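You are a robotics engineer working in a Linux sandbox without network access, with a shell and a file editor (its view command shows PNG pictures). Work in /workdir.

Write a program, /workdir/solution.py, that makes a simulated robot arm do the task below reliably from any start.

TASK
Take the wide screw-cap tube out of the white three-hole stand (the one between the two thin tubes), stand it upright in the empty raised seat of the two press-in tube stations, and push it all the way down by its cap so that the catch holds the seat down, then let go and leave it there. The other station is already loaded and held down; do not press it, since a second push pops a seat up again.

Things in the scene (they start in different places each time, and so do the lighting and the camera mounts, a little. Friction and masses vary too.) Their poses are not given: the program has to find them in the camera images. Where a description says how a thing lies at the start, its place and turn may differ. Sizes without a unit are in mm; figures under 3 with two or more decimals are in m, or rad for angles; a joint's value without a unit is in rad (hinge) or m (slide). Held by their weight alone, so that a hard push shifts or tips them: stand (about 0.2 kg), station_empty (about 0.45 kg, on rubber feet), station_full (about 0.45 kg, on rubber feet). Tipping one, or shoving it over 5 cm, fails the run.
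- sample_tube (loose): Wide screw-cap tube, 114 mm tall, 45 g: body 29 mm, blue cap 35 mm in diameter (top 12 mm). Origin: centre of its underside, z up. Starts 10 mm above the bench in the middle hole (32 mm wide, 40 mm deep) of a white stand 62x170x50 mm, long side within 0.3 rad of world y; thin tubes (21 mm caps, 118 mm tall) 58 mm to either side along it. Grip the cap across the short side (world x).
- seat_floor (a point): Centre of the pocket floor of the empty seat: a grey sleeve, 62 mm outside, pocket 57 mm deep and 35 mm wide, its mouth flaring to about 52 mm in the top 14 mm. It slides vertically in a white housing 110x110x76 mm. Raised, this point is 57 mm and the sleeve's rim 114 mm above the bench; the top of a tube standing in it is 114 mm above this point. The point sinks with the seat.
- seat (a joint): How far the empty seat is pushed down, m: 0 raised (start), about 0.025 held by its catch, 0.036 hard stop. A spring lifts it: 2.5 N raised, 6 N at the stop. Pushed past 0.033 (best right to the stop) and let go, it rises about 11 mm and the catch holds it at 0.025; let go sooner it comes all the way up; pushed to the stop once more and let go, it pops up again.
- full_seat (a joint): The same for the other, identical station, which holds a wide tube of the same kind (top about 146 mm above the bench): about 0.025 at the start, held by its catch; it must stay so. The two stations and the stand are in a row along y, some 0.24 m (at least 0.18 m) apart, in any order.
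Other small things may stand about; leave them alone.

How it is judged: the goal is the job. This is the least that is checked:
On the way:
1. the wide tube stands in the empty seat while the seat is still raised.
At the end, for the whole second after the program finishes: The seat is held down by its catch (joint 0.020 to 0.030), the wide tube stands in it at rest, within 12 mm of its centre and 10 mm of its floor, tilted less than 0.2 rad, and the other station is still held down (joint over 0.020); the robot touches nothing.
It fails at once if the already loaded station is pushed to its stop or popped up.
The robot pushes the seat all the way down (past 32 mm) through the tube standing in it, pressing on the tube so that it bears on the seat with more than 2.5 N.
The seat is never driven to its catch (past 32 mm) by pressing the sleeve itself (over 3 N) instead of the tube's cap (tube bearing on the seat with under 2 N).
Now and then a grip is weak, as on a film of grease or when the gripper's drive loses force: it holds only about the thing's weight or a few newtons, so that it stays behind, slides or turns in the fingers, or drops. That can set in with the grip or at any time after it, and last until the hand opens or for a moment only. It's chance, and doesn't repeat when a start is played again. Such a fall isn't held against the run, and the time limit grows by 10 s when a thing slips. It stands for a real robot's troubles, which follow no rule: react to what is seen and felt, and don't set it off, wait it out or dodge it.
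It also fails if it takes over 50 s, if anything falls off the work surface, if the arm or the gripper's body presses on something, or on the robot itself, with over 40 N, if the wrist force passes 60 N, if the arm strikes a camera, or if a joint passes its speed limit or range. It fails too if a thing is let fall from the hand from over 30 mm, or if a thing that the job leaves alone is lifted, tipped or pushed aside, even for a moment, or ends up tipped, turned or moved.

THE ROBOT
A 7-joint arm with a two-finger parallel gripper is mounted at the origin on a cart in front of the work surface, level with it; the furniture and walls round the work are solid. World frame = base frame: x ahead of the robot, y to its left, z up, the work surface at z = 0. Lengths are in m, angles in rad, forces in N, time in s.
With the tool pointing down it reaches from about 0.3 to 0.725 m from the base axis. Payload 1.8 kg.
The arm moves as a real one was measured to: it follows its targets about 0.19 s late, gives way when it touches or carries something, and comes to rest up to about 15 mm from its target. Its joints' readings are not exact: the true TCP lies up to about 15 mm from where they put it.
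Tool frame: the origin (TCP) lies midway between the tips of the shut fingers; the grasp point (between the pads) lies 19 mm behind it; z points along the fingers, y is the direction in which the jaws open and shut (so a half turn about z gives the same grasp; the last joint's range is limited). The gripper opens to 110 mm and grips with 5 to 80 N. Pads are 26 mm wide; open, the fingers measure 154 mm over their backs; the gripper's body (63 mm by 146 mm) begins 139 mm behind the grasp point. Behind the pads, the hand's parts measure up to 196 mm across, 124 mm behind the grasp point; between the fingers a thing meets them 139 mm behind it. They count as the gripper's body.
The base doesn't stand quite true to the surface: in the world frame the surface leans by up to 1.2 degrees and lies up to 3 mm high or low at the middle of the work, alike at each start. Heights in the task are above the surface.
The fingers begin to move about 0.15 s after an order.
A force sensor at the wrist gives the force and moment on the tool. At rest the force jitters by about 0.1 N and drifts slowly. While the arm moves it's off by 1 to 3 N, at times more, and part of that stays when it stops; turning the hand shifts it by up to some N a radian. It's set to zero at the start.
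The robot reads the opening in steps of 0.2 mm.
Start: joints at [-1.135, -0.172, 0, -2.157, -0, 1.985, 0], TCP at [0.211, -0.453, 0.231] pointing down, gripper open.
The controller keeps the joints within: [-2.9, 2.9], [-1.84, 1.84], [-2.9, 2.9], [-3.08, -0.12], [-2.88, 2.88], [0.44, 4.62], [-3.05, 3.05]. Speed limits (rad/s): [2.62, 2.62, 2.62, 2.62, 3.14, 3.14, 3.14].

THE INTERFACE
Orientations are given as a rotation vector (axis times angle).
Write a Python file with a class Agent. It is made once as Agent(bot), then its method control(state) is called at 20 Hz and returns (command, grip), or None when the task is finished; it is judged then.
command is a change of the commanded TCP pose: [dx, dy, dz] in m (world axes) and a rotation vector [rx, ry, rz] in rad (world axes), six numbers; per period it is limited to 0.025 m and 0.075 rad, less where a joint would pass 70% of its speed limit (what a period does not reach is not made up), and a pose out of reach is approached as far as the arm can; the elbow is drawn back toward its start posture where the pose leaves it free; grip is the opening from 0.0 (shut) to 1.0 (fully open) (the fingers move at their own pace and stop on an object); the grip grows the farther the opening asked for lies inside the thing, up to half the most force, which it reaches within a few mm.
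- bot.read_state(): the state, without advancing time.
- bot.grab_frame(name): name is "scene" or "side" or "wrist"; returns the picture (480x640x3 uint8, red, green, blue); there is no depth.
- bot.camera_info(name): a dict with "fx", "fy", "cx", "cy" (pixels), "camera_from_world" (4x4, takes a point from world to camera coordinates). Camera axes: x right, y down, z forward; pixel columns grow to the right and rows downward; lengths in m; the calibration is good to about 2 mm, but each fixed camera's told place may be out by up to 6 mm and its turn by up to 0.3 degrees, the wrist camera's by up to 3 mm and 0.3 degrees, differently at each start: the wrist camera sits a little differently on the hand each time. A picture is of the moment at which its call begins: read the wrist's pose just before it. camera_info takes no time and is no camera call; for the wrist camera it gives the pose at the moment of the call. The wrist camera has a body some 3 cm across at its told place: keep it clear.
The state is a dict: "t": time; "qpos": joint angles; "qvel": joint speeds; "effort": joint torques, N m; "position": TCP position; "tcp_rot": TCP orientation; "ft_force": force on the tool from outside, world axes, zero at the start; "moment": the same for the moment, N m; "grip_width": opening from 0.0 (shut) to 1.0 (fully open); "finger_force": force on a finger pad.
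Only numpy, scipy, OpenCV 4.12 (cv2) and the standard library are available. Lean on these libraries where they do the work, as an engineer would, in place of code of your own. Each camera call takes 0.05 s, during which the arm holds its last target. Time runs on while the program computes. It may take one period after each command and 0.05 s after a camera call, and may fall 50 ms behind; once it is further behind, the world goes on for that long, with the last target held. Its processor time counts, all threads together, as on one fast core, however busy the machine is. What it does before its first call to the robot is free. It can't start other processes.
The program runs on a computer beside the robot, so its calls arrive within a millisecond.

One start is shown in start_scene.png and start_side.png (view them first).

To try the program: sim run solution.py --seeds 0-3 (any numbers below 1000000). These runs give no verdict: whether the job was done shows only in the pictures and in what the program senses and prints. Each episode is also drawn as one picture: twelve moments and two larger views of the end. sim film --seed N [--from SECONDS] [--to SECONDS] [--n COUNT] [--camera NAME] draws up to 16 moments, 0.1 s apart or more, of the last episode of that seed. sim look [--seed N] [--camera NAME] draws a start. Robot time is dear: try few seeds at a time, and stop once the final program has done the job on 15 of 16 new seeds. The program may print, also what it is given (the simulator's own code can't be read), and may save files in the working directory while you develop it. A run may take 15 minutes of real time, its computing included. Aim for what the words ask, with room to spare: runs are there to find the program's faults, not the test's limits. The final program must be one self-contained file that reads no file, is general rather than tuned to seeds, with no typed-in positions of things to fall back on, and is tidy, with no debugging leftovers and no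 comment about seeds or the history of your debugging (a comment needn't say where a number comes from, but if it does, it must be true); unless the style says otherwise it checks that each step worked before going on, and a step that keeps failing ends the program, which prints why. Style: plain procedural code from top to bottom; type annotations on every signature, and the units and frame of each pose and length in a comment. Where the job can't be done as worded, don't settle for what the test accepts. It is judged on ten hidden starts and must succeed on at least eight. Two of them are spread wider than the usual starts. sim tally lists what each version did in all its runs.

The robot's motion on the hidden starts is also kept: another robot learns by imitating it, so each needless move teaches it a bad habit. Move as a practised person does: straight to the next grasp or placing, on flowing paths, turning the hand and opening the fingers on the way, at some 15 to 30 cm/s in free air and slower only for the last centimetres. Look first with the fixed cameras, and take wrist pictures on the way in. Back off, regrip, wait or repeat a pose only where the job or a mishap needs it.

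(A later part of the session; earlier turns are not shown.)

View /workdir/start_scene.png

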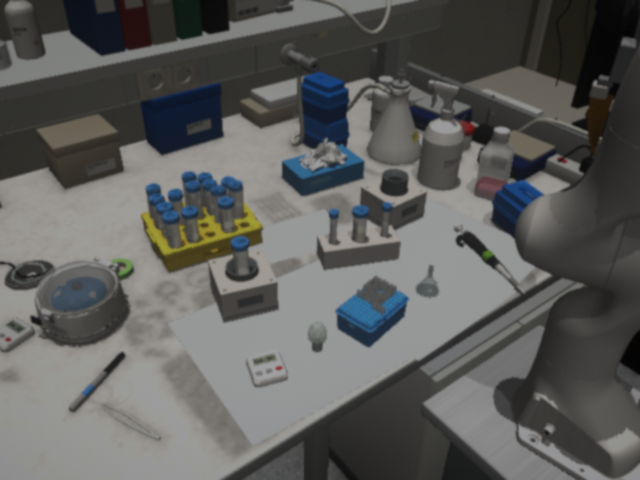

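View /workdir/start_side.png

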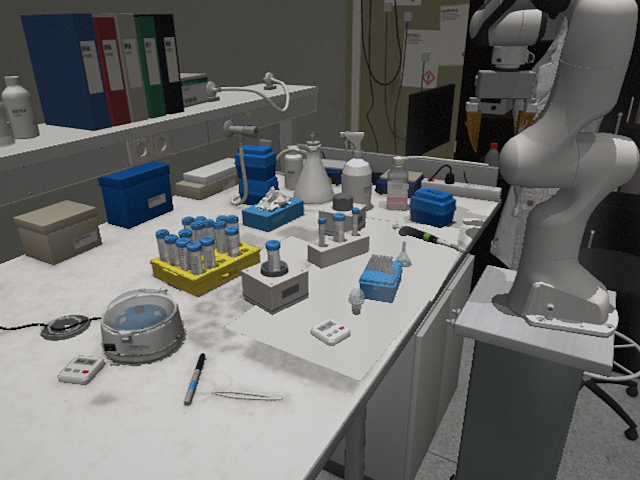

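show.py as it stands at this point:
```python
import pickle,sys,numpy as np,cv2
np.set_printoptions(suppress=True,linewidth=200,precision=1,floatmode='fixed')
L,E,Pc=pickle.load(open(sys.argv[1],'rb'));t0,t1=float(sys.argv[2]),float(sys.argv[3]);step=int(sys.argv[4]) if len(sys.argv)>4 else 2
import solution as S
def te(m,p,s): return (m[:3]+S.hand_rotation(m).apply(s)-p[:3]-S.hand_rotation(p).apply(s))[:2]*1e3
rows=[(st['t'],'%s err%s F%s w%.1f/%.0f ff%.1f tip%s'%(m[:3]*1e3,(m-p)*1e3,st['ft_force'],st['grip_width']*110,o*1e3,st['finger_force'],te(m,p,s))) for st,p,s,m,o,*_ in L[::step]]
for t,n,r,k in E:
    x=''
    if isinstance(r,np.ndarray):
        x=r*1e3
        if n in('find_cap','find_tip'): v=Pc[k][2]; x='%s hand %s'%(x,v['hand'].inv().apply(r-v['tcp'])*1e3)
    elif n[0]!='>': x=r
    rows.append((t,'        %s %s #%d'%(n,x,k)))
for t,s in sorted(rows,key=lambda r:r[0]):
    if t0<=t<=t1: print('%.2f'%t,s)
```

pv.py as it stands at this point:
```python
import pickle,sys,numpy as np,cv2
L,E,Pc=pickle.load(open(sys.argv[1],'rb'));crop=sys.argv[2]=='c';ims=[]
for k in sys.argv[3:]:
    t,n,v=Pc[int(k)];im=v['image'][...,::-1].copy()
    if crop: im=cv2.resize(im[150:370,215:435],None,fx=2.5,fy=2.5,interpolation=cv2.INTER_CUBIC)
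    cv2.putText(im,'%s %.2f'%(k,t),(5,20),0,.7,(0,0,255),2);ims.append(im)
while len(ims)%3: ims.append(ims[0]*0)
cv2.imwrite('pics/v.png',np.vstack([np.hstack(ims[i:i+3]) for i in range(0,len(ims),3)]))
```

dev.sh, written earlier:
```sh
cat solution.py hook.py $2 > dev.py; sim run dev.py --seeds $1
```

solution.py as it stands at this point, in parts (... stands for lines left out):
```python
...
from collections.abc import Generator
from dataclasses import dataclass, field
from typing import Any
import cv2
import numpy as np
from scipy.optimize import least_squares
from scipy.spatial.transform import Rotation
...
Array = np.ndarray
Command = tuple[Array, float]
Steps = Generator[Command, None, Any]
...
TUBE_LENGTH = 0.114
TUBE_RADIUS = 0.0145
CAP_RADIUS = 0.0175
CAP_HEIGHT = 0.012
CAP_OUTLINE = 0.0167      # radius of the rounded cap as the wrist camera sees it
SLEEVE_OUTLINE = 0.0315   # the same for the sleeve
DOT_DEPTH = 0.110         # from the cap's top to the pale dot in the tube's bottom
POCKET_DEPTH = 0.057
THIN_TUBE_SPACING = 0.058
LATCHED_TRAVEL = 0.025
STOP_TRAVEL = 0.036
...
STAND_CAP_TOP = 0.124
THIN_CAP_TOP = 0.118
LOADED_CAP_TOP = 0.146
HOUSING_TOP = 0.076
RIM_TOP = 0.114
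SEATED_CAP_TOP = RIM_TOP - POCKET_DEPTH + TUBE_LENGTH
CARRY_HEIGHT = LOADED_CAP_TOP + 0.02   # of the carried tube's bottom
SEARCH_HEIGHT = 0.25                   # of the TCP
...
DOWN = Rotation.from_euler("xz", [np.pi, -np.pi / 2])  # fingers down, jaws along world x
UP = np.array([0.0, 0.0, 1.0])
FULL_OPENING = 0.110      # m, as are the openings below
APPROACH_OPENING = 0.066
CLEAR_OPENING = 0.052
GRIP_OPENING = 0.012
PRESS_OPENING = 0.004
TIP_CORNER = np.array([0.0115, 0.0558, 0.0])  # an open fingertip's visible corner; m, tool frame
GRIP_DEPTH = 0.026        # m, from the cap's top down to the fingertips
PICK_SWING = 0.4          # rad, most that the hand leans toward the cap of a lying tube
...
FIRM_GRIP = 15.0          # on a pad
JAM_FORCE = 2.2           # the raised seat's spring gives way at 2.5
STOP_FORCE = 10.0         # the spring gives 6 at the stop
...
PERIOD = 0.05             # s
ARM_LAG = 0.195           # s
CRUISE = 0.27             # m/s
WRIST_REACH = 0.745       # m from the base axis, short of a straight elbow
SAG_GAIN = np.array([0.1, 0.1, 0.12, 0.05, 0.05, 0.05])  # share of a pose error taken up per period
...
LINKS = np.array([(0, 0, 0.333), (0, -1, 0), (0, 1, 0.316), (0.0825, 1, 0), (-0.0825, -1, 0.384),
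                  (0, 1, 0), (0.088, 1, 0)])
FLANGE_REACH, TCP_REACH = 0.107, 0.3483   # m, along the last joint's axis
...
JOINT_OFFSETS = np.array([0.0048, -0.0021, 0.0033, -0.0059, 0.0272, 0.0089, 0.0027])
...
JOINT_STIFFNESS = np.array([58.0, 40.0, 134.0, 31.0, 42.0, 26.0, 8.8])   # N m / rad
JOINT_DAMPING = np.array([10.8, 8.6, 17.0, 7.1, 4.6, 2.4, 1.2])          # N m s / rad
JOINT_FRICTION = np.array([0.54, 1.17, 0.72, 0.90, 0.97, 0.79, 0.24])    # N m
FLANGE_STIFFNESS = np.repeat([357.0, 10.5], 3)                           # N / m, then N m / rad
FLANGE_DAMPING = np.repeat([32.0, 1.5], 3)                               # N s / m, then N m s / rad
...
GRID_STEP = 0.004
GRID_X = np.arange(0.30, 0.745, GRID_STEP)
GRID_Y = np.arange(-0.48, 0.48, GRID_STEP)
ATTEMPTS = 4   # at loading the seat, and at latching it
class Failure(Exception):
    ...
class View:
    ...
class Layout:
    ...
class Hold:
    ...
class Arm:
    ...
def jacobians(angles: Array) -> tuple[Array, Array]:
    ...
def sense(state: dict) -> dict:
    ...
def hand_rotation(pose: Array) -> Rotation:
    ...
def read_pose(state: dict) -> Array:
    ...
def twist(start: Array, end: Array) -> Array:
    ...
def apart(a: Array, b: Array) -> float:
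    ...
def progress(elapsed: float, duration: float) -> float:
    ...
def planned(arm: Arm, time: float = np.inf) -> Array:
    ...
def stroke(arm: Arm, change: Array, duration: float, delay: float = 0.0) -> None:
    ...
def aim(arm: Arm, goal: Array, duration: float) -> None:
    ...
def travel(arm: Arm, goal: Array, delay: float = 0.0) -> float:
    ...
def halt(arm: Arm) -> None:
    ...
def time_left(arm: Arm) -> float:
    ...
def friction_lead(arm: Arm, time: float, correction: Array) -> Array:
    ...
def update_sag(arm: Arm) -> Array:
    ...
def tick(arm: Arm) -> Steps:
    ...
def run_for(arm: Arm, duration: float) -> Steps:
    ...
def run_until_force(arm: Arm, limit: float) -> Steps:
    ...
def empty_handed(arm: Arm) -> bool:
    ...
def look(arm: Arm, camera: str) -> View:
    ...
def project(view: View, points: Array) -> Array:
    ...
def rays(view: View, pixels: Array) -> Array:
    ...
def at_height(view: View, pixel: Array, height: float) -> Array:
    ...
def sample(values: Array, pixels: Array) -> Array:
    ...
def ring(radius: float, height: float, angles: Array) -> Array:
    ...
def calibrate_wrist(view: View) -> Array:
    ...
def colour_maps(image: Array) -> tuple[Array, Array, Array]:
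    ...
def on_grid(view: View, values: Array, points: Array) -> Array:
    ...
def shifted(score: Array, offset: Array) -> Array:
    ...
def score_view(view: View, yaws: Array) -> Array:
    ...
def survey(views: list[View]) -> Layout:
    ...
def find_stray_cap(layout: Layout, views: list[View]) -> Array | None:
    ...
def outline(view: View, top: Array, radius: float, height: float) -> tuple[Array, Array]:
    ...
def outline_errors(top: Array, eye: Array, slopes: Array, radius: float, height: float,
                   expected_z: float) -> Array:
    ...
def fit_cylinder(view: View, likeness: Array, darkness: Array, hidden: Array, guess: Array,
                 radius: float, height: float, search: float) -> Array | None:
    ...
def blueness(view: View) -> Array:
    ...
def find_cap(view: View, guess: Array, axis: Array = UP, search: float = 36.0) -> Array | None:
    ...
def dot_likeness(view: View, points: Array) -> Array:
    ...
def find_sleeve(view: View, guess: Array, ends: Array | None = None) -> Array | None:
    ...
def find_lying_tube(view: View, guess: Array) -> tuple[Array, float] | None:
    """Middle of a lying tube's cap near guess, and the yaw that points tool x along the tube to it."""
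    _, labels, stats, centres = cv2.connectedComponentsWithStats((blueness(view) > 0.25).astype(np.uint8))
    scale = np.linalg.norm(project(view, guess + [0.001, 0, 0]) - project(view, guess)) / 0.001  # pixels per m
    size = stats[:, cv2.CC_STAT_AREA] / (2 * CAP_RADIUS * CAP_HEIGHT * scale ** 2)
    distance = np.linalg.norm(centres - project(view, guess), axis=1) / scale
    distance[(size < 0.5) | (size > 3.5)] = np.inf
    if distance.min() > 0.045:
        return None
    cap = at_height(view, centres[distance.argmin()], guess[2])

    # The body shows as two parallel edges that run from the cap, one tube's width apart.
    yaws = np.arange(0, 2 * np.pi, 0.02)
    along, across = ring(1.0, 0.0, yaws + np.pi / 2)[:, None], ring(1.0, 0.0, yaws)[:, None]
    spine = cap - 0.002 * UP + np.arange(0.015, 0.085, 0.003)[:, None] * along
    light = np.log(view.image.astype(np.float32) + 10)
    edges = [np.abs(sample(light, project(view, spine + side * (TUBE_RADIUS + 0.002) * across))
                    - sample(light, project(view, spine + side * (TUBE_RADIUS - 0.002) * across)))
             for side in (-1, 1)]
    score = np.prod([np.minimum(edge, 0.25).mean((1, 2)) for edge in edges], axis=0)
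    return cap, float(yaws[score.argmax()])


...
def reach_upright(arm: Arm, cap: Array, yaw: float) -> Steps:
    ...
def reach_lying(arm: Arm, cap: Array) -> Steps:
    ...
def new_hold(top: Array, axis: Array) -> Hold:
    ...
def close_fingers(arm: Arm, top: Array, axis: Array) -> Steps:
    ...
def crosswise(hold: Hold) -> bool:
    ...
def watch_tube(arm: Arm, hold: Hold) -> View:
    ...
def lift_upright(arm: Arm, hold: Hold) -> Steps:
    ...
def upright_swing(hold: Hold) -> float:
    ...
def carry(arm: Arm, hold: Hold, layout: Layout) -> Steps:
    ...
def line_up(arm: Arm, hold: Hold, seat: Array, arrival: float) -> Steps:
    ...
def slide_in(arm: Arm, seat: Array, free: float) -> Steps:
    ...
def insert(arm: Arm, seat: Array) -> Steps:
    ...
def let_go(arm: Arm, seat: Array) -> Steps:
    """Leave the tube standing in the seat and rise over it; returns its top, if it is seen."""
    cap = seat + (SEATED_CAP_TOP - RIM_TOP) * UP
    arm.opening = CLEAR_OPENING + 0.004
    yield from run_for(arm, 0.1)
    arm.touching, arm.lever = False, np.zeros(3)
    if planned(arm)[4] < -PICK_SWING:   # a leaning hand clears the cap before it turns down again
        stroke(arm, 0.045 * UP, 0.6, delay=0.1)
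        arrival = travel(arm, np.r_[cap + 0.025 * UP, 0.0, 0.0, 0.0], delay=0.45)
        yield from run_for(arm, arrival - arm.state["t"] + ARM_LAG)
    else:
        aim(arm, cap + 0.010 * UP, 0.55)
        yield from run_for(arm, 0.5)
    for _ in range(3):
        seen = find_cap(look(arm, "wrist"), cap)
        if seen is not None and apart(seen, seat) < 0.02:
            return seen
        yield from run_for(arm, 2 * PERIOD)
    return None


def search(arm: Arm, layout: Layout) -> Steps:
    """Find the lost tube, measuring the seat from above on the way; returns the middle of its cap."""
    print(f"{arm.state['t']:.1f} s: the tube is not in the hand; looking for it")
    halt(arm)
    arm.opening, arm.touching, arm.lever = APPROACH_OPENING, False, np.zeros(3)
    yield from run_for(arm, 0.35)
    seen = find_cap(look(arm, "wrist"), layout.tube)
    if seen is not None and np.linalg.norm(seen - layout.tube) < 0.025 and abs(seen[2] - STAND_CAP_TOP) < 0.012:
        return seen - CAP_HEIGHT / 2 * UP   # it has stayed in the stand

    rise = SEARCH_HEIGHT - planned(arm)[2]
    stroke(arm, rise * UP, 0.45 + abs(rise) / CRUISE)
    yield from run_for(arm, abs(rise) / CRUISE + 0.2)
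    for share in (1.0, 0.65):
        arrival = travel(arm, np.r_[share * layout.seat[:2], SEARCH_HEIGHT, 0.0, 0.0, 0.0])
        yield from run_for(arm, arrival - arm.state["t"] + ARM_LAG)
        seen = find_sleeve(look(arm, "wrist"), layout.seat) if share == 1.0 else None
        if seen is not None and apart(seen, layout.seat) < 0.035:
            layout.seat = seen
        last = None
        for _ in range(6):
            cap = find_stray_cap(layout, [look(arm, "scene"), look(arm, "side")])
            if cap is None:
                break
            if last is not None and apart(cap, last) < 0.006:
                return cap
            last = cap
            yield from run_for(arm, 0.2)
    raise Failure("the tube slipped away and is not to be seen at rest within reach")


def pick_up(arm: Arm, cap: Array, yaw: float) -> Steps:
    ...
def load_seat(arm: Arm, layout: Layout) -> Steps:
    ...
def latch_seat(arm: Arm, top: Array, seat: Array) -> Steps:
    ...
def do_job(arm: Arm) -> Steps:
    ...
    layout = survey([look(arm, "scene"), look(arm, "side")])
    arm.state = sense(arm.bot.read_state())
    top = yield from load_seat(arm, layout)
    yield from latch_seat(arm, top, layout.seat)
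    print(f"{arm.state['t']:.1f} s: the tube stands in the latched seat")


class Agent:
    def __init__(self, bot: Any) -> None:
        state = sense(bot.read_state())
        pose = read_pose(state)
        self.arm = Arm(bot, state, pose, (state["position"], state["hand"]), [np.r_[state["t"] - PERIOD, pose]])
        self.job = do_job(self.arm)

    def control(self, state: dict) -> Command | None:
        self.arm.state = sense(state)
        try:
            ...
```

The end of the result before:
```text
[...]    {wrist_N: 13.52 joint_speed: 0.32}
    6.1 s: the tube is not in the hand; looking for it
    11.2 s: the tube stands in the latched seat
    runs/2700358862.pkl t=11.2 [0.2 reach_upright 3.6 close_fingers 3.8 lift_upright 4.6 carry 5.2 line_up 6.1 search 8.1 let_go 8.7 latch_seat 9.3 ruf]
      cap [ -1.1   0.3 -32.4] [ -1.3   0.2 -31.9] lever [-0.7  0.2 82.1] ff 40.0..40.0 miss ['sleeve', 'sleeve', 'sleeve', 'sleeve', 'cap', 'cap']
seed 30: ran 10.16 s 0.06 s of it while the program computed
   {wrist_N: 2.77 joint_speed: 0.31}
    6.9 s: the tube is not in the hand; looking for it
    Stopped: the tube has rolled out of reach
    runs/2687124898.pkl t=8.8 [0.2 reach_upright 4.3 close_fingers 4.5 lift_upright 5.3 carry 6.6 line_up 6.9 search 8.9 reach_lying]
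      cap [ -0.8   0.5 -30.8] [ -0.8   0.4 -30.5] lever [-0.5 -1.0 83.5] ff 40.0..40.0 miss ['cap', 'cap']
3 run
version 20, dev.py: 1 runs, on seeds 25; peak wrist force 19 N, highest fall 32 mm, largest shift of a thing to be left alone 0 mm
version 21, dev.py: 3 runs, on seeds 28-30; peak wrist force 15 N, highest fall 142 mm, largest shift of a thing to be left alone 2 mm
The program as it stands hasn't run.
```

```bash
cd /workdir && python3 show.py runs/2679803679.pkl 7 14.5 5 | cut -c1-190; python3 - <<'E'
import pickle
L,E,P=pickle.load(open('runs/2679803679.pkl','rb'));print([(i,round(p[0],1),p[1]) for i,p in enumerate(P)][-8:])
E
sim film --seed 28 --from 9.5 --to 14.2 --n 8 --camera wrist
```

```text
7.02 [580.5 270.3 254.8] err[-2.1 -1.9  4.8 -0.8 -0.0  7.1] F[ 0.7 -0.9 -0.2] w65.9/66 ff0.0 tip[-2.1 -1.9]
7.27 [585.6 324.5 252.0] err[-8.3  1.8  2.0 15.9  5.1 10.8] F[0.2 2.9 1.8] w65.9/66 ff0.0 tip[-8.3  1.8]
7.52 [592.7 337.9 245.2] err[-3.3  5.9 -4.8  8.7 -0.0 12.2] F[-0.5  1.1 -0.1] w65.9/66 ff0.0 tip[-3.3  5.9]
7.57         find_sleeve [609.7 328.4 113.5] #19
7.67         find_stray_cap [664.0 220.0  17.5] #21
7.97         find_stray_cap [664.0 220.0  17.5] #23
7.97         >reach_lying  #23
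8.02 [600.0 330.1 249.0] err[ 4.0 -1.9 -1.0 -5.6 -8.3  3.4] F[-0.2  0.2  0.3] w65.9/66 ff0.0 tip[ 4.0 -1.9]
8.27 [598.6 332.8 248.5] err[ 2.1  1.7 -0.8 -2.1  1.6  7.9] F[-0.6  1.1  0.9] w65.9/66 ff0.0 tip[2.1 1.7]
8.52 [611.7 312.2 233.6] err[-0.0  6.1  3.0  0.5  3.4  3.2] F[-0.6 -1.0 -0.4] w65.9/66 ff0.0 tip[-0.0  6.1]
8.77 [640.6 259.4 197.0] err[-0.2  1.2  2.4 -4.4  1.0  1.6] F[ 0.4 -2.6 -0.4] w65.9/66 ff0.0 tip[-0.2  1.2]
9.02 [664.4 217.5 164.9] err[  2.7  -6.2  -3.9 -10.5   1.8   2.5] F[ 0.6 -1.1 -1.0] w65.9/66 ff0.0 tip[ 2.7 -6.2]
9.27         find_lying_tube (array([0.7, 0.2, 0.0]), 2.54) #24
9.32 [665.7 218.6 162.4] err[ 1.7 -1.4 -3.6 -6.2  5.3  1.3] F[-0.1  0.4  0.1] w65.9/66 ff0.0 tip[ 1.7 -1.4]
9.57 [665.4 223.1 167.1] err[ 1.4  3.2  1.1  6.1  7.4 -5.1] F[-0.1 -0.4  0.1] w65.9/66 ff0.0 tip[1.4 3.2]
9.82 [666.3 221.0 167.5] err[ 1.6  1.3  1.5  9.4 -1.8 -7.1] F[-0.9  0.4  0.5] w65.9/66 ff0.0 tip[1.6 1.3]
10.07 [668.3 215.5 167.2] err[  2.4  -3.8   1.2  -7.8 -16.0  -9.3] F[0.9 0.5 0.6] w65.9/66 ff0.0 tip[ 2.4 -3.8]
10.32 [668.1 212.9 167.7] err[  0.9  -5.8   1.7  -8.8 -20.7  -9.0] F[-0.9 -0.5  0.3] w65.9/66 ff0.0 tip[ 0.9 -5.8]
10.57 [666.9 214.7 167.8] err[ -1.5  -3.6   1.8  -6.4 -16.4  -4.6] F[-0.1 -0.1 -0.6] w65.9/66 ff0.0 tip[-1.5 -3.6]
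10.82 [668.0 217.6 167.0] err[-1.6 -0.1  1.0 -4.8 -7.8 -8.7] F[-0.2 -0.1  0.1] w65.9/66 ff0.0 tip[-1.6 -0.1]
11.07 [669.4 220.4 166.6] err[ -1.4   3.2   0.6  -3.1  -1.6 -18.5] F[-0.4 -0.5  1.4] w65.9/66 ff0.0 tip[-1.4  3.2]
11.32 [671.7 219.8 166.4] err[ -0.4   3.1   0.4  -0.8  -4.5 -21.6] F[0.7 0.1 0.8] w65.9/66 ff0.0 tip[-0.4  3.1]
11.57 [673.9 217.5 166.0] err[  0.6   1.3  -0.0  -0.2  -9.2 -25.3] F[-0.7  0.1  1.2] w65.9/66 ff0.0 tip[0.6 1.3]
11.82 [675.7 216.5 165.4] err[  1.2   0.7  -0.6   0.2 -15.8 -23.1] F[0.6 0.5 1.3] w65.9/66 ff0.0 tip[1.2 0.7]
12.07 [676.4 218.1 164.9] err[  0.6   2.9  -1.1  -3.2 -21.0 -16.8] F[-0.8  0.6  1.0] w65.9/66 ff0.0 tip[0.6 2.9]
12.32 [676.1 220.5 165.1] err[ -0.5   5.5  -0.9  -9.8 -23.5 -16.9] F[-0.1  0.8  1.0] w65.9/66 ff0.0 tip[-0.5  5.5]
12.52         find_lying_tube (array([0.7, 0.2, 0.0]), 2.56) #25
12.52         >run_until_force  #25
12.62 [677.2 216.4 164.4] err[  0.7   1.5  -1.6   9.6 -16.7 -12.3] F[-0.4  0.0 -0.2] w65.9/48 ff0.0 tip[0.7 1.5]
12.87 [677.4 215.3 163.0] err[  1.3   1.1  -1.6  11.6 -13.2  -7.2] F[-0.3  0.3  0.1] w48.4/48 ff0.0 tip[1.3 1.1]
13.12 [675.2 214.7 149.4] err[  1.9   4.4   1.7   4.8 -15.7  -9.5] F[0.3 0.0 0.7] w48.0/48 ff0.0 tip[1.9 4.4]
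13.37 [674.5 210.9 122.4] err[ 1.3  0.8  0.1 -0.4 -9.5 -5.6] F[0.4 0.6 0.5] w48.0/48 ff0.0 tip[1.3 0.8]
13.62 [670.6 209.8 101.9] err[-2.6 -0.3 14.7 -2.2  2.6 -4.5] F[-4.5 -0.0 15.2] w48.0/48 ff9.8 tip[-2.6 -0.3]
13.87 [669.6 210.0 103.2] err[-3.6 -0.1 13.9 -0.4  4.4 -5.3] F[-0.4  0.5  6.0] w48.0/48 ff3.2 tip[-3.6 -0.1]
14.12 [670.5 211.3 106.7] err[ -3.2   0.3  -6.4   0.4  -1.8 -12.8] F[-1.1  0.2 -0.5] w48.0/48 ff0.3 tip[-3.2  0.3]
14.37 [676.5 211.4 135.2] err[  2.0  -0.7 -12.9   1.2  -7.1  -4.5] F[-0.9  0.9 -1.3] w48.0/48 ff0.0 tip[ 2.0 -0.7]
[(18, 6.2, 'wrist'), (19, 7.6, 'wrist'), (20, 7.6, 'scene'), (21, 7.7, 'side'), (22, 7.9, 'scene'), (23, 8.0, 'side'), (24, 9.3, 'wrist'), (25, 12.5, 'wrist')]
picture: /workdir/pics/part_3_28.png
```

```bash
cd /workdir && python3 pv.py runs/2679803679.pkl f 24 25 22
```

View /workdir/pics/v.png

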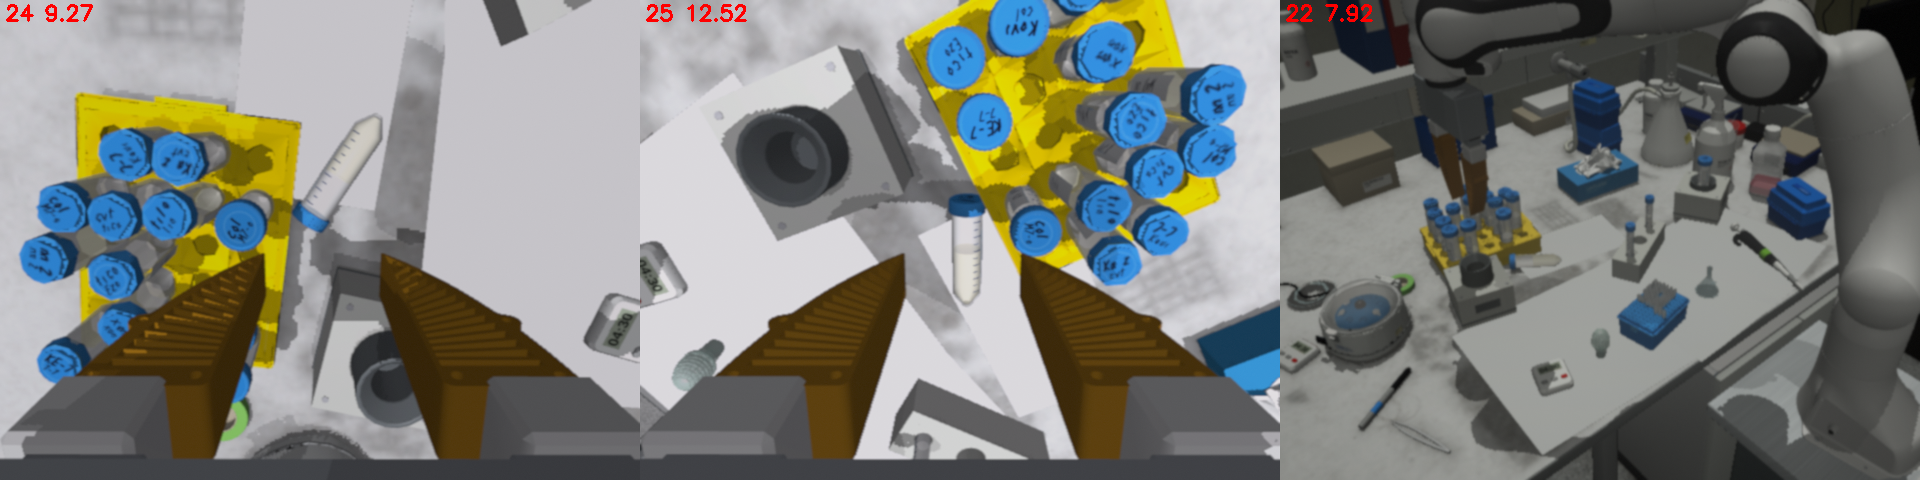

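```bash
cd /workdir && python3 - <<'E'
import ast,re
s=open('solution.py').read();t=ast.parse(s)
names=[n.name for n in t.body if isinstance(n,(ast.FunctionDef,ast.ClassDef))]+[x.id for n in t.body if isinstance(n,ast.Assign) for tg in n.targets for x in ast.walk(tg) if isinstance(x,ast.Name)]
print('unused',[n for n in names if len(re.findall(r'\b'+n+r'\b',s))<2])
for n in ast.walk(t):
    if isinstance(n,ast.FunctionDef) and (n.returns is None or any(a.annotation is None and a.arg!='self' for a in n.args.args)): print('untyped',n.name)
print([(i+1,len(l)) for i,l in enumerate(s.split('\n')) if len(l)>110], len(s.split('\n')))
E
sed -n 625,790p solution.py
```

```text
unused ['Agent']
[(543, 111), (810, 112), (917, 112)] 927
    """The hold on a tube just gripped (top in m and axis, tool frame), which may yet turn a little."""
    swings, rolls = np.meshgrid(np.arange(-0.24, 0.241, 0.004), np.arange(-0.048, 0.049, 0.004))
    turns = np.outer(swings, [0, 1, 0]) + np.outer(rolls, np.cross(axis, [0, 1, 0]))
    choices = Rotation.from_rotvec(turns).apply(axis).reshape(*swings.shape, 3)
    return Hold(top * [1, 0, 1], axis, choices, np.zeros(swings.shape))   # the fingers centre the cap


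def close_fingers(arm: Arm, top: Array, axis: Array) -> Steps:
    """Grip the tube with the given top and axis (world frame); returns the hold, if it is firm."""
    for _ in range(2):
        arm.opening, arm.touching = GRIP_OPENING, True
        deadline = arm.state["t"] + 0.7
        while arm.state["finger_force"] < FIRM_GRIP and arm.state["t"] < deadline:
            yield from tick(arm)
        arm.touching = False
        if arm.state["finger_force"] >= FIRM_GRIP and not empty_handed(arm):
            return new_hold(*arm.state["hand"].inv().apply([top - arm.state["position"], axis]))
        arm.opening = CLEAR_OPENING
        yield from run_for(arm, 0.4)
    return None


def crosswise(hold: Hold) -> bool:
    """Whether the tube lies across the fingers, as it does when picked up from the bench."""
    return hold.axis[0] > -hold.axis[2]


def watch_tube(arm: Arm, hold: Hold) -> View:
    """Take a wrist picture and update where the tube sits in the hand."""
    view, top = look(arm, "wrist"), None
    # Seen from the side, the cap can only be measured once the dot has given the tube's axis.
    if not crosswise(hold) or hold.evidence.max() > 1.5:
        top = find_cap(view, view.tcp + view.hand.apply(hold.top), view.hand.apply(hold.axis), search=14.0)
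    if top is not None:
        change = view.hand.inv().apply(top - view.tcp) - hold.top
        hold.top = hold.top + change * (1.0 if np.linalg.norm(change) > 0.003 else 0.4)
    if top is not None or crosswise(hold):
        dots = view.tcp + (hold.top - DOT_DEPTH * hold.choices) @ view.hand.as_matrix().T
        hold.evidence += 0.3 * (dot_likeness(view, dots) - hold.evidence)
        favour = hold.evidence - 3 * np.linalg.norm(hold.choices - hold.axis, axis=-1)
        if favour.max() > 0.8:
            hold.axis = hold.choices[np.unravel_index(favour.argmax(), favour.shape)]
    arm.lever = hold.top - TUBE_LENGTH * hold.axis
    return view


def lift_upright(arm: Arm, hold: Hold) -> Steps:
    """Start the tube straight up; if the grip gives way at once, put it back and return False."""
    start, depth = planned(arm), hold.top[2]
    bottom = (arm.state["position"] + arm.state["hand"].apply(hold.top))[2] - TUBE_LENGTH
    stroke(arm, 0.045 * UP, 0.8)
    stroke(arm, (CARRY_HEIGHT - bottom - 0.045) * UP, 0.85, delay=0.4)
    for count in range(12):
        yield from tick(arm)
        if count in (6, 9):
            watch_tube(arm, hold)
        slipping = arm.state["finger_force"] < FIRM_GRIP or hold.top[2] > depth + 0.008
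        if slipping and arm.state["position"][2] < start[2] + 0.022:
            halt(arm)
            aim(arm, start, 0.5)
            yield from run_until_force(arm, 4.0)
            arm.opening = CLEAR_OPENING
            yield from run_for(arm, 0.3)
            return False
    yield from run_for(arm, 0.1)
    return True


def upright_swing(hold: Hold) -> float:
    """The hand's swing (rad) that turns a crosswise tube upright, short of a level hand."""
    return max(-np.arctan2(hold.axis[0], -hold.axis[2]), -1.4)


def carry(arm: Arm, hold: Hold, layout: Layout) -> Steps:
    """Set off for the seat, turning the tube upright; returns the arrival time, or None on a drop."""
    goal = np.r_[layout.seat[:2], CARRY_HEIGHT, 0.0, 0.0, 0.0]
    if crosswise(hold):
        # The hand has to lean: away from the loaded station, and back the farther out the seat is.
        back = np.interp(np.linalg.norm(goal[:2]), [0.45, 0.70], [0.1, 0.7])
        side = back if layout.loaded[1] < layout.seat[1] else np.pi - back
        goal[3:5] = np.arctan2(goal[1], goal[0]) + side, upright_swing(hold)
    goal[:3] -= hand_rotation(goal).apply(hold.top - TUBE_LENGTH * hold.axis)
    arrival = travel(arm, goal)
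    while arm.state["t"] < arrival - 0.6:
        watch_tube(arm, hold)
        yield from run_for(arm, min(4 * PERIOD, arrival - 0.6 - arm.state["t"]))
        if empty_handed(arm):
            return None
    return arrival


def line_up(arm: Arm, hold: Hold, seat: Array, arrival: float) -> Steps:
    """Steer the tube's bottom down into the seat's mouth; returns the rim's centre, or None on a drop."""
    # A leaning hand sees little of the sleeve; search has then measured it from above.
    sightings = [seat, seat] if crosswise(hold) else []
    stage = "over"
    while not empty_handed(arm):
        view = watch_tube(arm, hold)
        ends = view.tcp + view.hand.apply([hold.top, arm.lever])
        seen = find_sleeve(view, seat, ends)
        if seen is not None and apart(seen, seat) < 0.035:
            sightings.append(seen)
            seat = np.median(sightings[-3:], axis=0)
        if crosswise(hold):
            aim(arm, np.r_[planned(arm)[:4], upright_swing(hold)], 0.45)
        mouth = seat - hand_rotation(planned(arm)).apply(arm.lever)   # TCP with the bottom at the rim
        aim(arm, mouth[:2], 0.3)
        height, miss = ends[1, 2] - seat[2], apart(ends[1], seat)
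        if stage == "over" and len(sightings) >= 2 and arm.state["t"] > arrival - 0.2:
            aim(arm, mouth + 0.002 * UP, 1.15)
            stage = "to the rim"
        elif stage == "to the rim" and time_left(arm) < 0.5 and miss < (0.004 if height > 0.012 else 0.002):
            aim(arm, mouth - POCKET_DEPTH * UP, 1.3)
            stage = "in"
        elif stage == "in" and height < 0.008:
            return seat
        if arm.state["t"] > arrival + 5.0:
            raise Failure("could not line the tube up with the seat")
        yield from run_for(arm, 2 * PERIOD)
    return None


def slide_in(arm: Arm, seat: Array, free: float) -> Steps:
    """Follow the plan into the pocket; halt and return False if the upward force rises above free."""
    forces = []
    while time_left(arm) > -0.1:
        yield from tick(arm)
        forces.append(arm.state["ft_force"][2])
        depth = seat[2] - (arm.state["position"] + arm.state["hand"].apply(arm.lever))[2]
        arm.touching = depth > POCKET_DEPTH - 0.012
        if len(forces) >= 3 and np.mean(forces[-3:]) > free + JAM_FORCE and not arm.touching:
            halt(arm)
            return False
    return True


def insert(arm: Arm, seat: Array) -> Steps:
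    """Finish lowering the tube onto the pocket's floor, without pushing the seat down."""
    floor, forces = planned(arm)[:3], []   # TCP with the tube's bottom on the floor
    for _ in range(3):
        yield from tick(arm)
        forces.append(arm.state["ft_force"][2])
    if (yield from slide_in(arm, seat, np.mean(forces))):
        return

    # Caught on the mouth: going on would latch the seat with the tube not in it.
    for offset in (*ring(0.0035, 0.0, np.arange(4) * np.pi / 2), *ring(0.007, 0.0, np.arange(7) * 0.9)):
        stroke(arm, (floor[2] + POCKET_DEPTH + 0.003 - planned(arm)[2]) * UP, 0.45)
        yield from run_for(arm, 0.35)
        aim(arm, (floor + offset)[:2], 0.3)
        yield from run_for(arm, 0.35)
        aim(arm, floor + offset, 1.4)
        if (yield from slide_in(arm, seat, np.mean(forces))):
            return
    raise Failure("the tube keeps catching on the seat's mouth")


def let_go(arm: Arm, seat: Array) -> Steps:
    """Leave the tube standing in the seat and rise over it; returns its top, if it is seen."""
    cap = seat + (SEATED_CAP_TOP - RIM_TOP) * UP
    arm.opening = CLEAR_OPENING + 0.004
    yield from run_for(arm, 0.1)
    arm.touching, arm.lever = False, np.zeros(3)
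    if planned(arm)[4] < -PICK_SWING:   # a leaning hand clears the cap before it turns down again
        stroke(arm, 0.045 * UP, 0.6, delay=0.1)
        arrival = travel(arm, np.r_[cap + 0.025 * UP, 0.0, 0.0, 0.0], delay=0.45)
```

```bash
cd /workdir && python3 - <<'E'
s=open('solution.py').read()
def rep(a,b):
    global s
    assert s.count(a)==1,a
    s=s.replace(a,b)
rep('''        aim(arm, cap + 0.010 * UP, 0.55)
        yield from run_for(arm, 0.5)
''','''        duration = max(0.55, 0.4 + apart(planned(arm), cap) / CRUISE)
        aim(arm, cap + 0.010 * UP, duration)
        yield from run_for(arm, duration - PERIOD)
''')
rep('''    scale = np.linalg.norm(project(view, guess + [0.001, 0, 0]) - project(view, guess)) / 0.001  # pixels per m
''','''    pixel = project(view, guess)
    scale = np.linalg.norm(project(view, guess + [0.001, 0, 0]) - pixel) / 0.001   # pixels per m
''')
rep('centres - project(view, guess), axis','centres - pixel, axis')
rep('''    if seen is not None and np.linalg.norm(seen - layout.tube) < 0.025 and abs(seen[2] - STAND_CAP_TOP) < 0.012:''','''    if seen is not None and apart(seen, layout.tube) < 0.022 and abs(seen[2] - STAND_CAP_TOP) < 0.012:''')
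rep('''        self.arm = Arm(bot, state, pose, (state["position"], state["hand"]), [np.r_[state["t"] - PERIOD, pose]])
''','''        self.arm = Arm(bot, state, origin=pose, sent=(state["position"], state["hand"]),
                       history=[np.r_[state["t"] - PERIOD, pose]])
''')
rep('''class Agent:
''','''class Agent:
    """Hands the commands of do_job to the robot, one per period."""

''')
open('solution.py','w').write(s)
E
rm -f runs/*.pkl; sim run solution.py --seeds 100-103 2>&1 | tee final.log
```

```text
seed 100: ran (15.15 s)
  peaks (forces smoothed over 0.04 s; joint_speed as a share of its limit): {'wrist_N': 15.11, 'joint_speed': 0.28}
  printed:
    13.8 s: the tube stands in the latched seat
seed 101: ran (15.5 s)
  peaks (forces smoothed over 0.04 s; joint_speed as a share of its limit): {'wrist_N': 14.31, 'joint_speed': 0.26}
  printed:
    14.2 s: the tube stands in the latched seat
seed 102: ran (16.11 s, 0.06 s of it while the program computed)
  peaks (forces smoothed over 0.04 s; joint_speed as a share of its limit): {'wrist_N': 15.58, 'joint_speed': 0.29}
  printed:
    14.8 s: the tube stands in the latched seat
seed 103: ran (14.49 s, 0.09 s of it while the program computed)
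  peaks (forces smoothed over 0.04 s; joint_speed as a share of its limit): {'wrist_N': 14.89, 'joint_speed': 0.29}
  printed:
    13.2 s: the tube stands in the latched seat
seed 100 drawn, picture: /workdir/pics/film_71_100.png
seed 101 drawn, picture: /workdir/pics/film_71_101.png
seed 102 drawn, picture: /workdir/pics/film_71_102.png
seed 103 drawn, picture: /workdir/pics/film_71_103.png
4 run
```

View /workdir/pics/film_71_102.png

```bash
cd /workdir && sh dev.sh 102 | python3 summ.py | cut -c1-400; python3 show.py $(ls -t runs/*.pkl | head -1) 0 16 4 | grep -v find_ | cut -c1-150
```

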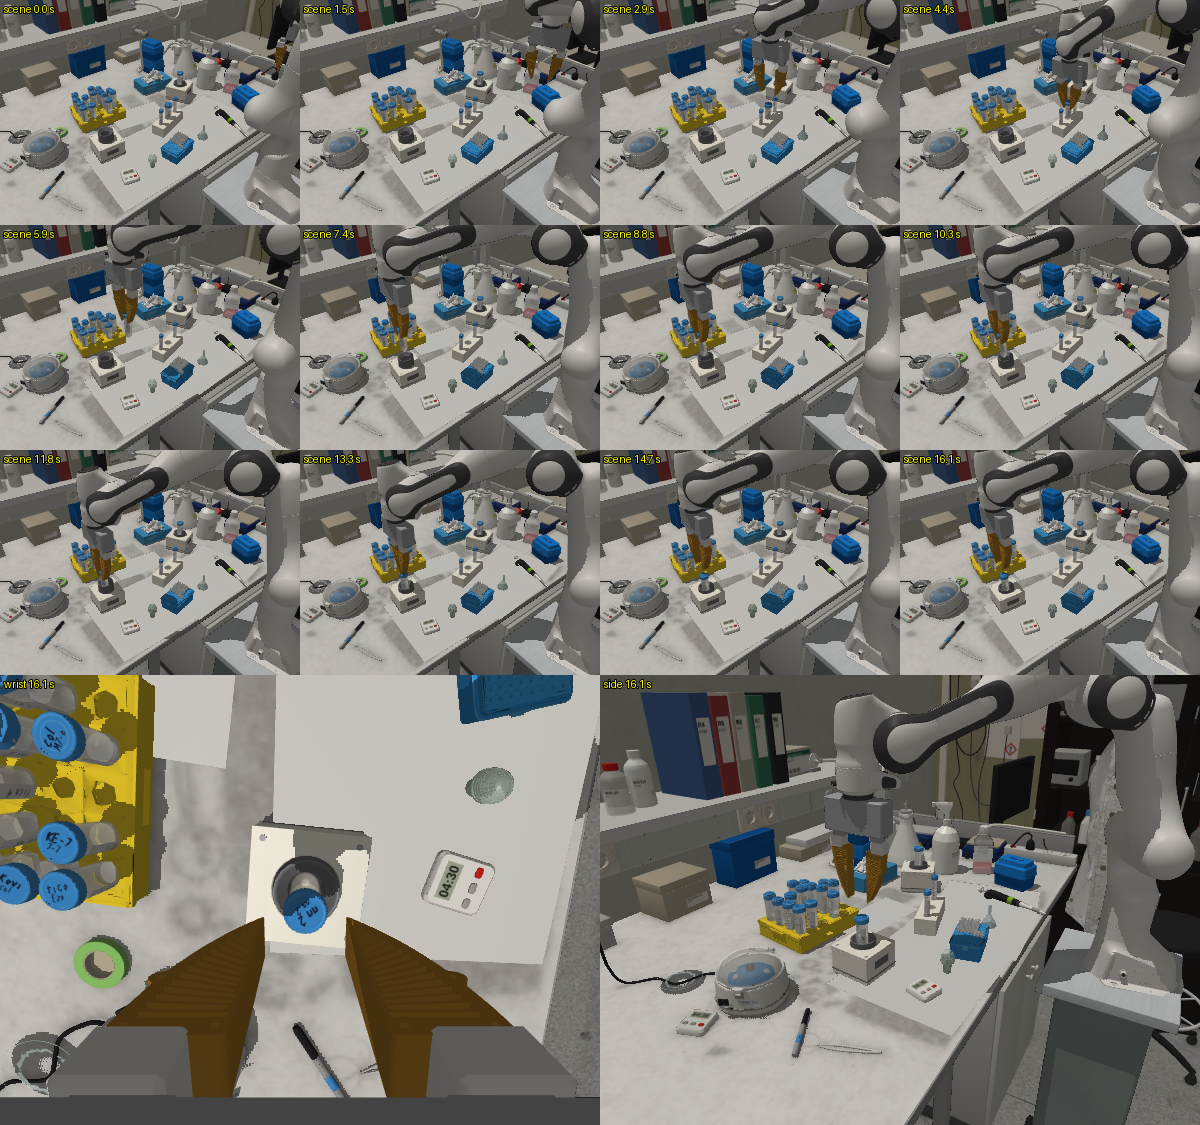

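```text
seed 102: ran 16.11 s 0.06 s of it while the program computed
   {wrist_N: 15.58 joint_speed: 0.29}
    14.8 s: the tube stands in the latched seat
    runs/2882629017.pkl t=14.8 [0.2 reach_upright 3.7 close_fingers 3.9 lift_upright 4.7 carry 5.7 line_up 7.7 insert 7.9 slide_in 8.8 slide_in 10.1 slide_in 11.7 let_go 12.3 latch_seat 12.9 ruf]
      cap [  1.5   0.2 -31.8] [  1.3   0.0 -31.3] lever [ 2.9  0.5 82.7] ff 40.0..40.0 miss ['sleeve', 'sleeve', 'sleeve', 'sleeve']
      mouth [ 2.0 -1.6] [0.6 1.7] Fz -1.9..2.6 end z -57.7 Fend 1.3 caps [ 3.6  1.6 59.4] [ 1.8  2.7 34.1]
1 run
0.00 [ 221.7 -448.4  229.2] err[0.0 0.0 0.0 0.0 0.0 0.0] F[0.0 0.0 0.0] w110.0/66 ff0.0 tip[0.0 0.0]
0.05         calibrate_wrist [-1.9 -0.3 -2.8] #0
0.21         survey {'tube': array([0.5, 0.0, 0.1]), 'yaw': np.float64(0.2999999999999998), 'seat': array([0.5, 0.3, 0.1]), 'loaded': array([ 0.7, -0.
0.21         >reach_upright  #2
0.41 [ 221.4 -447.8  228.5] err[-0.3  0.6 -0.8 -0.1  1.6  0.1] F[-0.2  0.3  0.0] w101.0/66 ff0.0 tip[-0.3  0.6]
0.61 [ 225.1 -441.3  225.9] err[-1.1 -0.1 -3.3 -3.5  5.0 -0.6] F[-0.3 -1.6 -0.7] w66.7/66 ff0.0 tip[-1.1 -0.1]
0.81 [ 246.7 -411.3  225.7] err[-0.5 -4.4 -3.5 -3.1  7.9 -2.2] F[ 1.0 -0.2  0.8] w65.9/66 ff0.0 tip[-0.5 -4.4]
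1.01 [ 280.2 -363.1  228.8] err[ 4.9 -2.1 -0.5  2.9  2.2 -1.3] F[-0.4 -0.5  0.2] w65.9/66 ff0.0 tip[ 4.9 -2.1]
1.21 [ 306.3 -310.2  230.3] err[2.7 4.8 1.1 5.0 7.3 1.0] F[-1.2  1.5 -0.6] w65.9/66 ff0.0 tip[2.7 4.8]
1.41 [ 329.2 -263.1  230.3] err[-2.6  5.8  1.0  3.4  9.2  3.6] F[-0.5  0.7  0.1] w65.9/66 ff0.0 tip[-2.6  5.8]
1.61 [ 354.9 -218.6  229.2] err[-5.1  4.3 -0.0  1.6  8.2  4.7] F[-1.3  0.0  0.3] w65.9/66 ff0.0 tip[-5.1  4.3]
1.81 [ 380.4 -173.1  227.7] err[-7.9  3.7 -1.6  0.2  7.4  7.0] F[-1.1  0.9 -0.7] w65.9/66 ff0.0 tip[-7.9  3.7]
2.01 [ 409.0 -129.1  229.7] err[-7.5  1.7  0.5 -0.4  3.4  5.3] F[ 1.1 -0.5 -0.4] w65.9/66 ff0.0 tip[-7.5  1.7]
2.21 [438.2 -83.1 228.9] err[-6.5  1.6 -0.3 -1.0 10.6  6.1] F[ 1.3  0.2 -0.4] w65.9/66 ff0.0 tip[-6.5  1.6]
2.46 [474.2 -23.0 227.8] err[-5.7  4.4  0.2 -2.1 26.5 -2.2] F[1.2 1.7 0.1] w65.9/66 ff0.0 tip[-5.7  4.4]
2.76 [495.8  12.0 203.1] err[-7.8  0.8  0.2  1.7  3.8 16.3] F[-0.2  0.2 -1.4] w65.9/66 ff0.0 tip[-7.8  0.8]
3.06 [505.2  17.0 169.1] err[-1.2  1.1  0.6 -2.0  7.4 17.3] F[-0.5 -0.0  1.8] w65.9/66 ff0.0 tip[-1.2  1.1]
3.36 [505.9  15.6 132.7] err[-0.4 -0.3  1.5 -4.9  6.8 14.9] F[0.2 0.8 0.3] w65.9/66 ff0.0 tip[-0.4 -0.3]
3.61 [505.1  15.4 103.0] err[-1.2 -0.5  0.5 -5.6  6.0 13.2] F[ 0.8 -0.1 -0.7] w65.9/52 ff0.0 tip[-1.2 -0.5]
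3.66         >close_fingers  #10
3.81 [503.6  16.6  91.7] err[-2.7  0.6 -3.7 -5.4 11.1 15.9] F[ 0.1  0.4 -0.6] w52.9/12 ff0.0 tip[-2.7  0.6]
3.91         >lift_upright  #10
4.01 [506.1  16.8  92.1] err[-0.2  0.9 -3.2 -4.8  8.8  9.2] F[ 0.3  0.1 -0.0] w30.5/12 ff40.0 tip[-0.2  0.9]
4.21 [506.7  16.0  94.0] err[ 0.3  0.0 -2.0 -5.6  6.2  7.4] F[-0.1  0.8 -0.5] w30.5/12 ff40.0 tip[0.3 0.0]
4.46 [506.5  14.7 108.5] err[ 0.2 -1.2 -4.4 -6.1  2.9  8.2] F[ 0.3 -0.4 -1.9] w30.5/12 ff40.0 tip[-0.6 -1.2]
4.71 [507.2  14.7 142.2] err[ 0.9 -1.2 -3.7 -4.4  1.2  7.8] F[ 0.2 -0.7 -3.1] w30.5/12 ff40.0 tip[ 0.2 -1.3]
4.71         >carry  #12
4.96 [508.6  15.0 200.3] err[ 2.3 -1.1 -4.9 -4.4 -1.5  3.8] F[ 1.9 -0.4 -1.9] w30.5/12 ff40.0 tip[ 2.0 -1.3]
5.21 [509.3  38.8 257.2] err[ 1.8 -1.9  7.1 -0.6 -0.7 -7.6] F[ 0.3 -3.5  2.1] w30.5/12 ff40.0 tip[ 2.4 -1.8]
5.46 [508.4 101.7 261.4] err[-2.2 -3.2  8.8  9.2  5.9 -3.4] F[-0.6 -0.1  1.5] w30.5/12 ff40.0 tip[-2.0 -2.7]
5.71 [507.6 173.5 252.8] err[-6.1  1.1  1.3 12.6  4.1  9.1] F[-0.1  1.8  1.4] w30.5/12 ff40.0 tip[-6.9  1.3]
5.71         >line_up  #16
6.01 [510.6 250.7 250.4] err[-7.0 -2.6  0.2 16.7 -2.1 15.5] F[-1.5  0.7 -0.1] w30.5/12 ff40.0 tip[-8.2 -2.9]
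6.31 [513.0 321.6 249.1] err[-7.2  2.0 -0.1 17.7 -2.9 16.6] F[-0.9  1.5 -1.6] w30.5/12 ff40.0 tip[-8.5  1.7]
6.61 [519.0 335.1 247.0] err[-1.9  8.2 -2.1  6.6 -1.4 19.1] F[ 0.1  0.1 -0.1] w30.5/12 ff40.0 tip[-3.4  8.1]
6.91 [531.7 326.7 246.8] err[  1.6  -0.5   0.1 -11.6  -3.7  12.6] F[-0.5 -0.3  0.5] w30.5/12 ff40.0 tip[ 0.5 -0.8]
7.21 [534.0 327.1 231.0] err[  3.7  -0.5   2.7 -12.5  -5.2   8.8] F[ 0.1 -0.0  0.2] w30.5/12 ff40.0 tip[ 3.0 -0.9]
7.51 [533.5 327.3 206.7] err[  3.2  -0.5   0.4 -11.2  -6.8   7.5] F[-0.1  0.5 -1.1] w30.5/12 ff40.0 tip[ 2.5 -1.1]
7.71         >insert  #30
7.81 [533.0 326.7 187.4] err[  2.6  -1.1  -0.1 -10.5  -7.8   4.3] F[ 0.4 -0.1 -0.7] w30.5/12 ff40.0 tip[ 2.2 -1.7]
7.86         >slide_in  #30
8.01 [532.9 326.8 174.7] err[ 2.5 -1.0  1.6 -9.8 -7.5  0.4] F[-0.4  0.2  2.0] w30.5/12 ff40.0 tip[ 2.4 -1.6]
8.21 [531.5 326.7 165.1] err[  1.0  -1.0   9.8  -7.7 -10.4  -0.5] F[1.4 0.8 2.1] w30.5/12 ff40.0 tip[ 1.0 -1.8]
8.41 [529.5 330.0 165.9] err[-0.9  2.3  2.1 -2.0  1.8  8.8] F[ 0.9  0.5 -1.1] w30.5/12 ff40.0 tip[-1.7  2.5]
8.61 [530.9 331.0 182.5] err[  0.5   3.3 -10.6   1.2   4.4   9.5] F[-1.2 -0.0  0.6] w30.5/12 ff40.0 tip[-0.3  3.7]
8.76         >slide_in  #30
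8.81 [536.2 329.8 193.1] err[ 2.9  2.1 -2.2  3.3  2.3  1.8] F[ 0.8  0.2 -0.3] w30.5/12 ff40.0 tip[2.7 2.3]
9.01 [537.2 327.3 194.5] err[ 3.2 -0.4 -0.8  2.4 -1.3 -1.7] F[-0.2 -0.2  0.1] w30.5/12 ff40.0 tip[ 3.4 -0.5]
9.21 [536.2 326.3 191.2] err[ 2.3 -1.4 -0.5  2.8 -6.0 -2.5] F[-0.2 -0.7 -0.1] w30.5/12 ff40.0 tip[ 2.5 -1.9]
9.41 [534.1 325.8 182.2] err[ 0.2 -1.9 13.8  4.8 -8.9 -3.3] F[-0.8  0.8  1.5] w30.5/12 ff40.0 tip[ 0.5 -2.7]
9.61 [532.2 326.3 175.7] err[ -1.8  -1.4   7.3   7.4 -11.9  -2.0] F[0.7 0.7 1.0] w30.5/12 ff40.0 tip[-1.6 -2.3]
9.81 [532.1 330.6 180.5] err[-1.9  2.9  1.0  0.7  2.7  2.4] F[ 0.2  1.0 -0.5] w30.5/12 ff40.0 tip[-2.1  3.1]
10.01 [530.9 331.7 190.3] err[-3.0  3.9 -4.9 -3.0  7.6  4.1] F[-0.3  0.1 -0.2] w30.5/12 ff40.0 tip[-3.3  4.6]
10.11         >slide_in  #30
10.21 [527.8 333.4 194.3] err[-2.8  2.3 -1.0 -0.1  7.2  4.4] F[-0.5  0.4 -0.0] w30.5/12 ff40.0 tip[-3.1  2.9]
10.41 [528.4 332.5 194.4] err[-2.0  1.3 -0.6 -1.4  5.4  2.9] F[-0.1  0.1 -1.0] w30.5/12 ff40.0 tip[-2.3  1.7]
10.61 [530.7 329.7 190.6] err[ 0.2 -1.5  1.1 -6.5  3.4  0.7] F[ 0.3  0.4 -0.3] w30.5/12 ff40.0 tip[ 0.1 -1.2]
10.81 [531.4 329.1 178.8] err[ 0.9 -2.1  1.2 -7.7  2.2  0.5] F[ 1.0 -0.2 -0.7] w30.5/12 ff40.0 tip[ 0.9 -1.9]
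11.01 [531.0 330.0 164.2] err[ 0.5 -1.2 -0.8 -6.2  1.1  1.8] F[0.3 0.7 0.2] w30.5/12 ff40.0 tip[ 0.3 -1.1]
11.21 [530.7 330.5 151.3] err[ 0.2 -0.7 -1.0 -5.1  0.7  1.7] F[-0.0  1.5 -0.9] w30.5/12 ff40.0 tip[ 0.0 -0.6]
11.41 [530.6 330.5 140.2] err[ 0.1 -0.6 -0.4 -4.9  0.3  1.3] F[ 0.2  0.5 -0.9] w30.5/12 ff40.0 tip[-0.0 -0.6]
11.61 [530.7 330.6 136.1] err[ 0.2 -0.6  0.6 -4.6 -0.3  0.5] F[-0.1  0.5  1.3] w30.5/12 ff40.0 tip[ 0.2 -0.6]
11.66         >let_go  #30
11.81 [530.6 330.9 136.0] err[ 0.2 -0.3  0.7 -3.9 -0.9 -0.2] F[-0.3  0.1  1.5] w30.5/56 ff40.0 tip[ 0.2 -0.3]
12.01 [531.1 330.8 136.4] err[ 0.6 -0.3  0.8 -1.8 -0.3 -0.5] F[ 0.3  0.6 -0.8] w55.3/56 ff0.0 tip[ 0.6 -0.3]
12.21 [531.7 329.1 148.4] err[ 1.5  0.7 -5.1  2.0  0.4  2.9] F[ 1.5 -0.3 -1.2] w56.0/56 ff0.0 tip[1.5 0.7]
12.31         >latch_seat  #31
12.46 [532.3 325.8 180.0] err[ 2.4  1.0  2.1  2.8  4.2 -3.1] F[-0.2 -0.0  1.6] w56.0/4 ff0.0 tip[2.4 1.0]
12.66 [532.8 325.4 183.4] err[ 0.9 -0.3  5.4  3.6  3.7 -3.4] F[-0.3  0.3  0.6] w13.9/4 ff0.0 tip[ 0.9 -0.3]
12.86 [533.0 325.1 177.2] err[-0.7 -1.4  1.2  3.4  1.1 -1.5] F[-0.3 -0.0  0.7] w4.1/4 ff0.0 tip[-0.7 -1.4]
12.91         >run_until_force  #31
13.06 [533.4 325.8 167.1] err[-0.3 -0.7  1.3  4.2  0.5 -2.0] F[-0.5 -0.1  1.7] w4.0/4 ff1.0 tip[-0.3 -0.7]
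13.26 [533.8 326.5 157.1] err[ 0.2  0.1  4.7  4.5  1.3 -3.9] F[-0.9 -0.1  4.5] w4.0/4 ff1.8 tip[0.2 0.1]
13.46 [534.2 326.5 146.9] err[ 0.5  0.1  8.1  3.4  2.0 -5.6] F[ 0.1 -0.8  5.1] w4.0/4 ff2.7 tip[0.5 0.1]
13.66 [534.1 326.4 135.9] err[ 0.4 -0.1 10.6  2.0  2.1 -6.3] F[-0.7 -0.7  5.5] w4.0/4 ff2.7 tip[ 0.4 -0.1]
13.86 [535.4 327.0 134.9] err[  1.7   0.6  22.5   1.8   3.9 -10.4] F[-2.1 -1.4 13.6] w4.0/4 ff6.7 tip[1.7 0.6]
14.06 [535.0 327.0 135.6] err[ 1.3  0.5 20.6  2.2  3.2 -9.8] F[-0.3 -0.6  7.1] w4.0/4 ff3.6 tip[1.3 0.5]
14.26 [533.1 326.9 141.6] err[-0.6  0.4  6.0  1.7 -0.6 -0.6] F[-0.5  0.3  2.4] w4.0/4 ff2.0 tip[-0.6  0.4]
14.46 [532.4 328.0 165.6] err[-1.3  1.6 -3.3  0.3 -1.5  6.4] F[ 0.3  0.2 -0.3] w4.0/52 ff0.0 tip[-1.3  1.6]
14.66 [532.2 328.6 189.1] err[-1.4  2.2  0.6  0.5  1.5  4.0] F[-0.1  0.7  1.0] w49.2/52 ff0.0 tip[-1.4  2.2]
```

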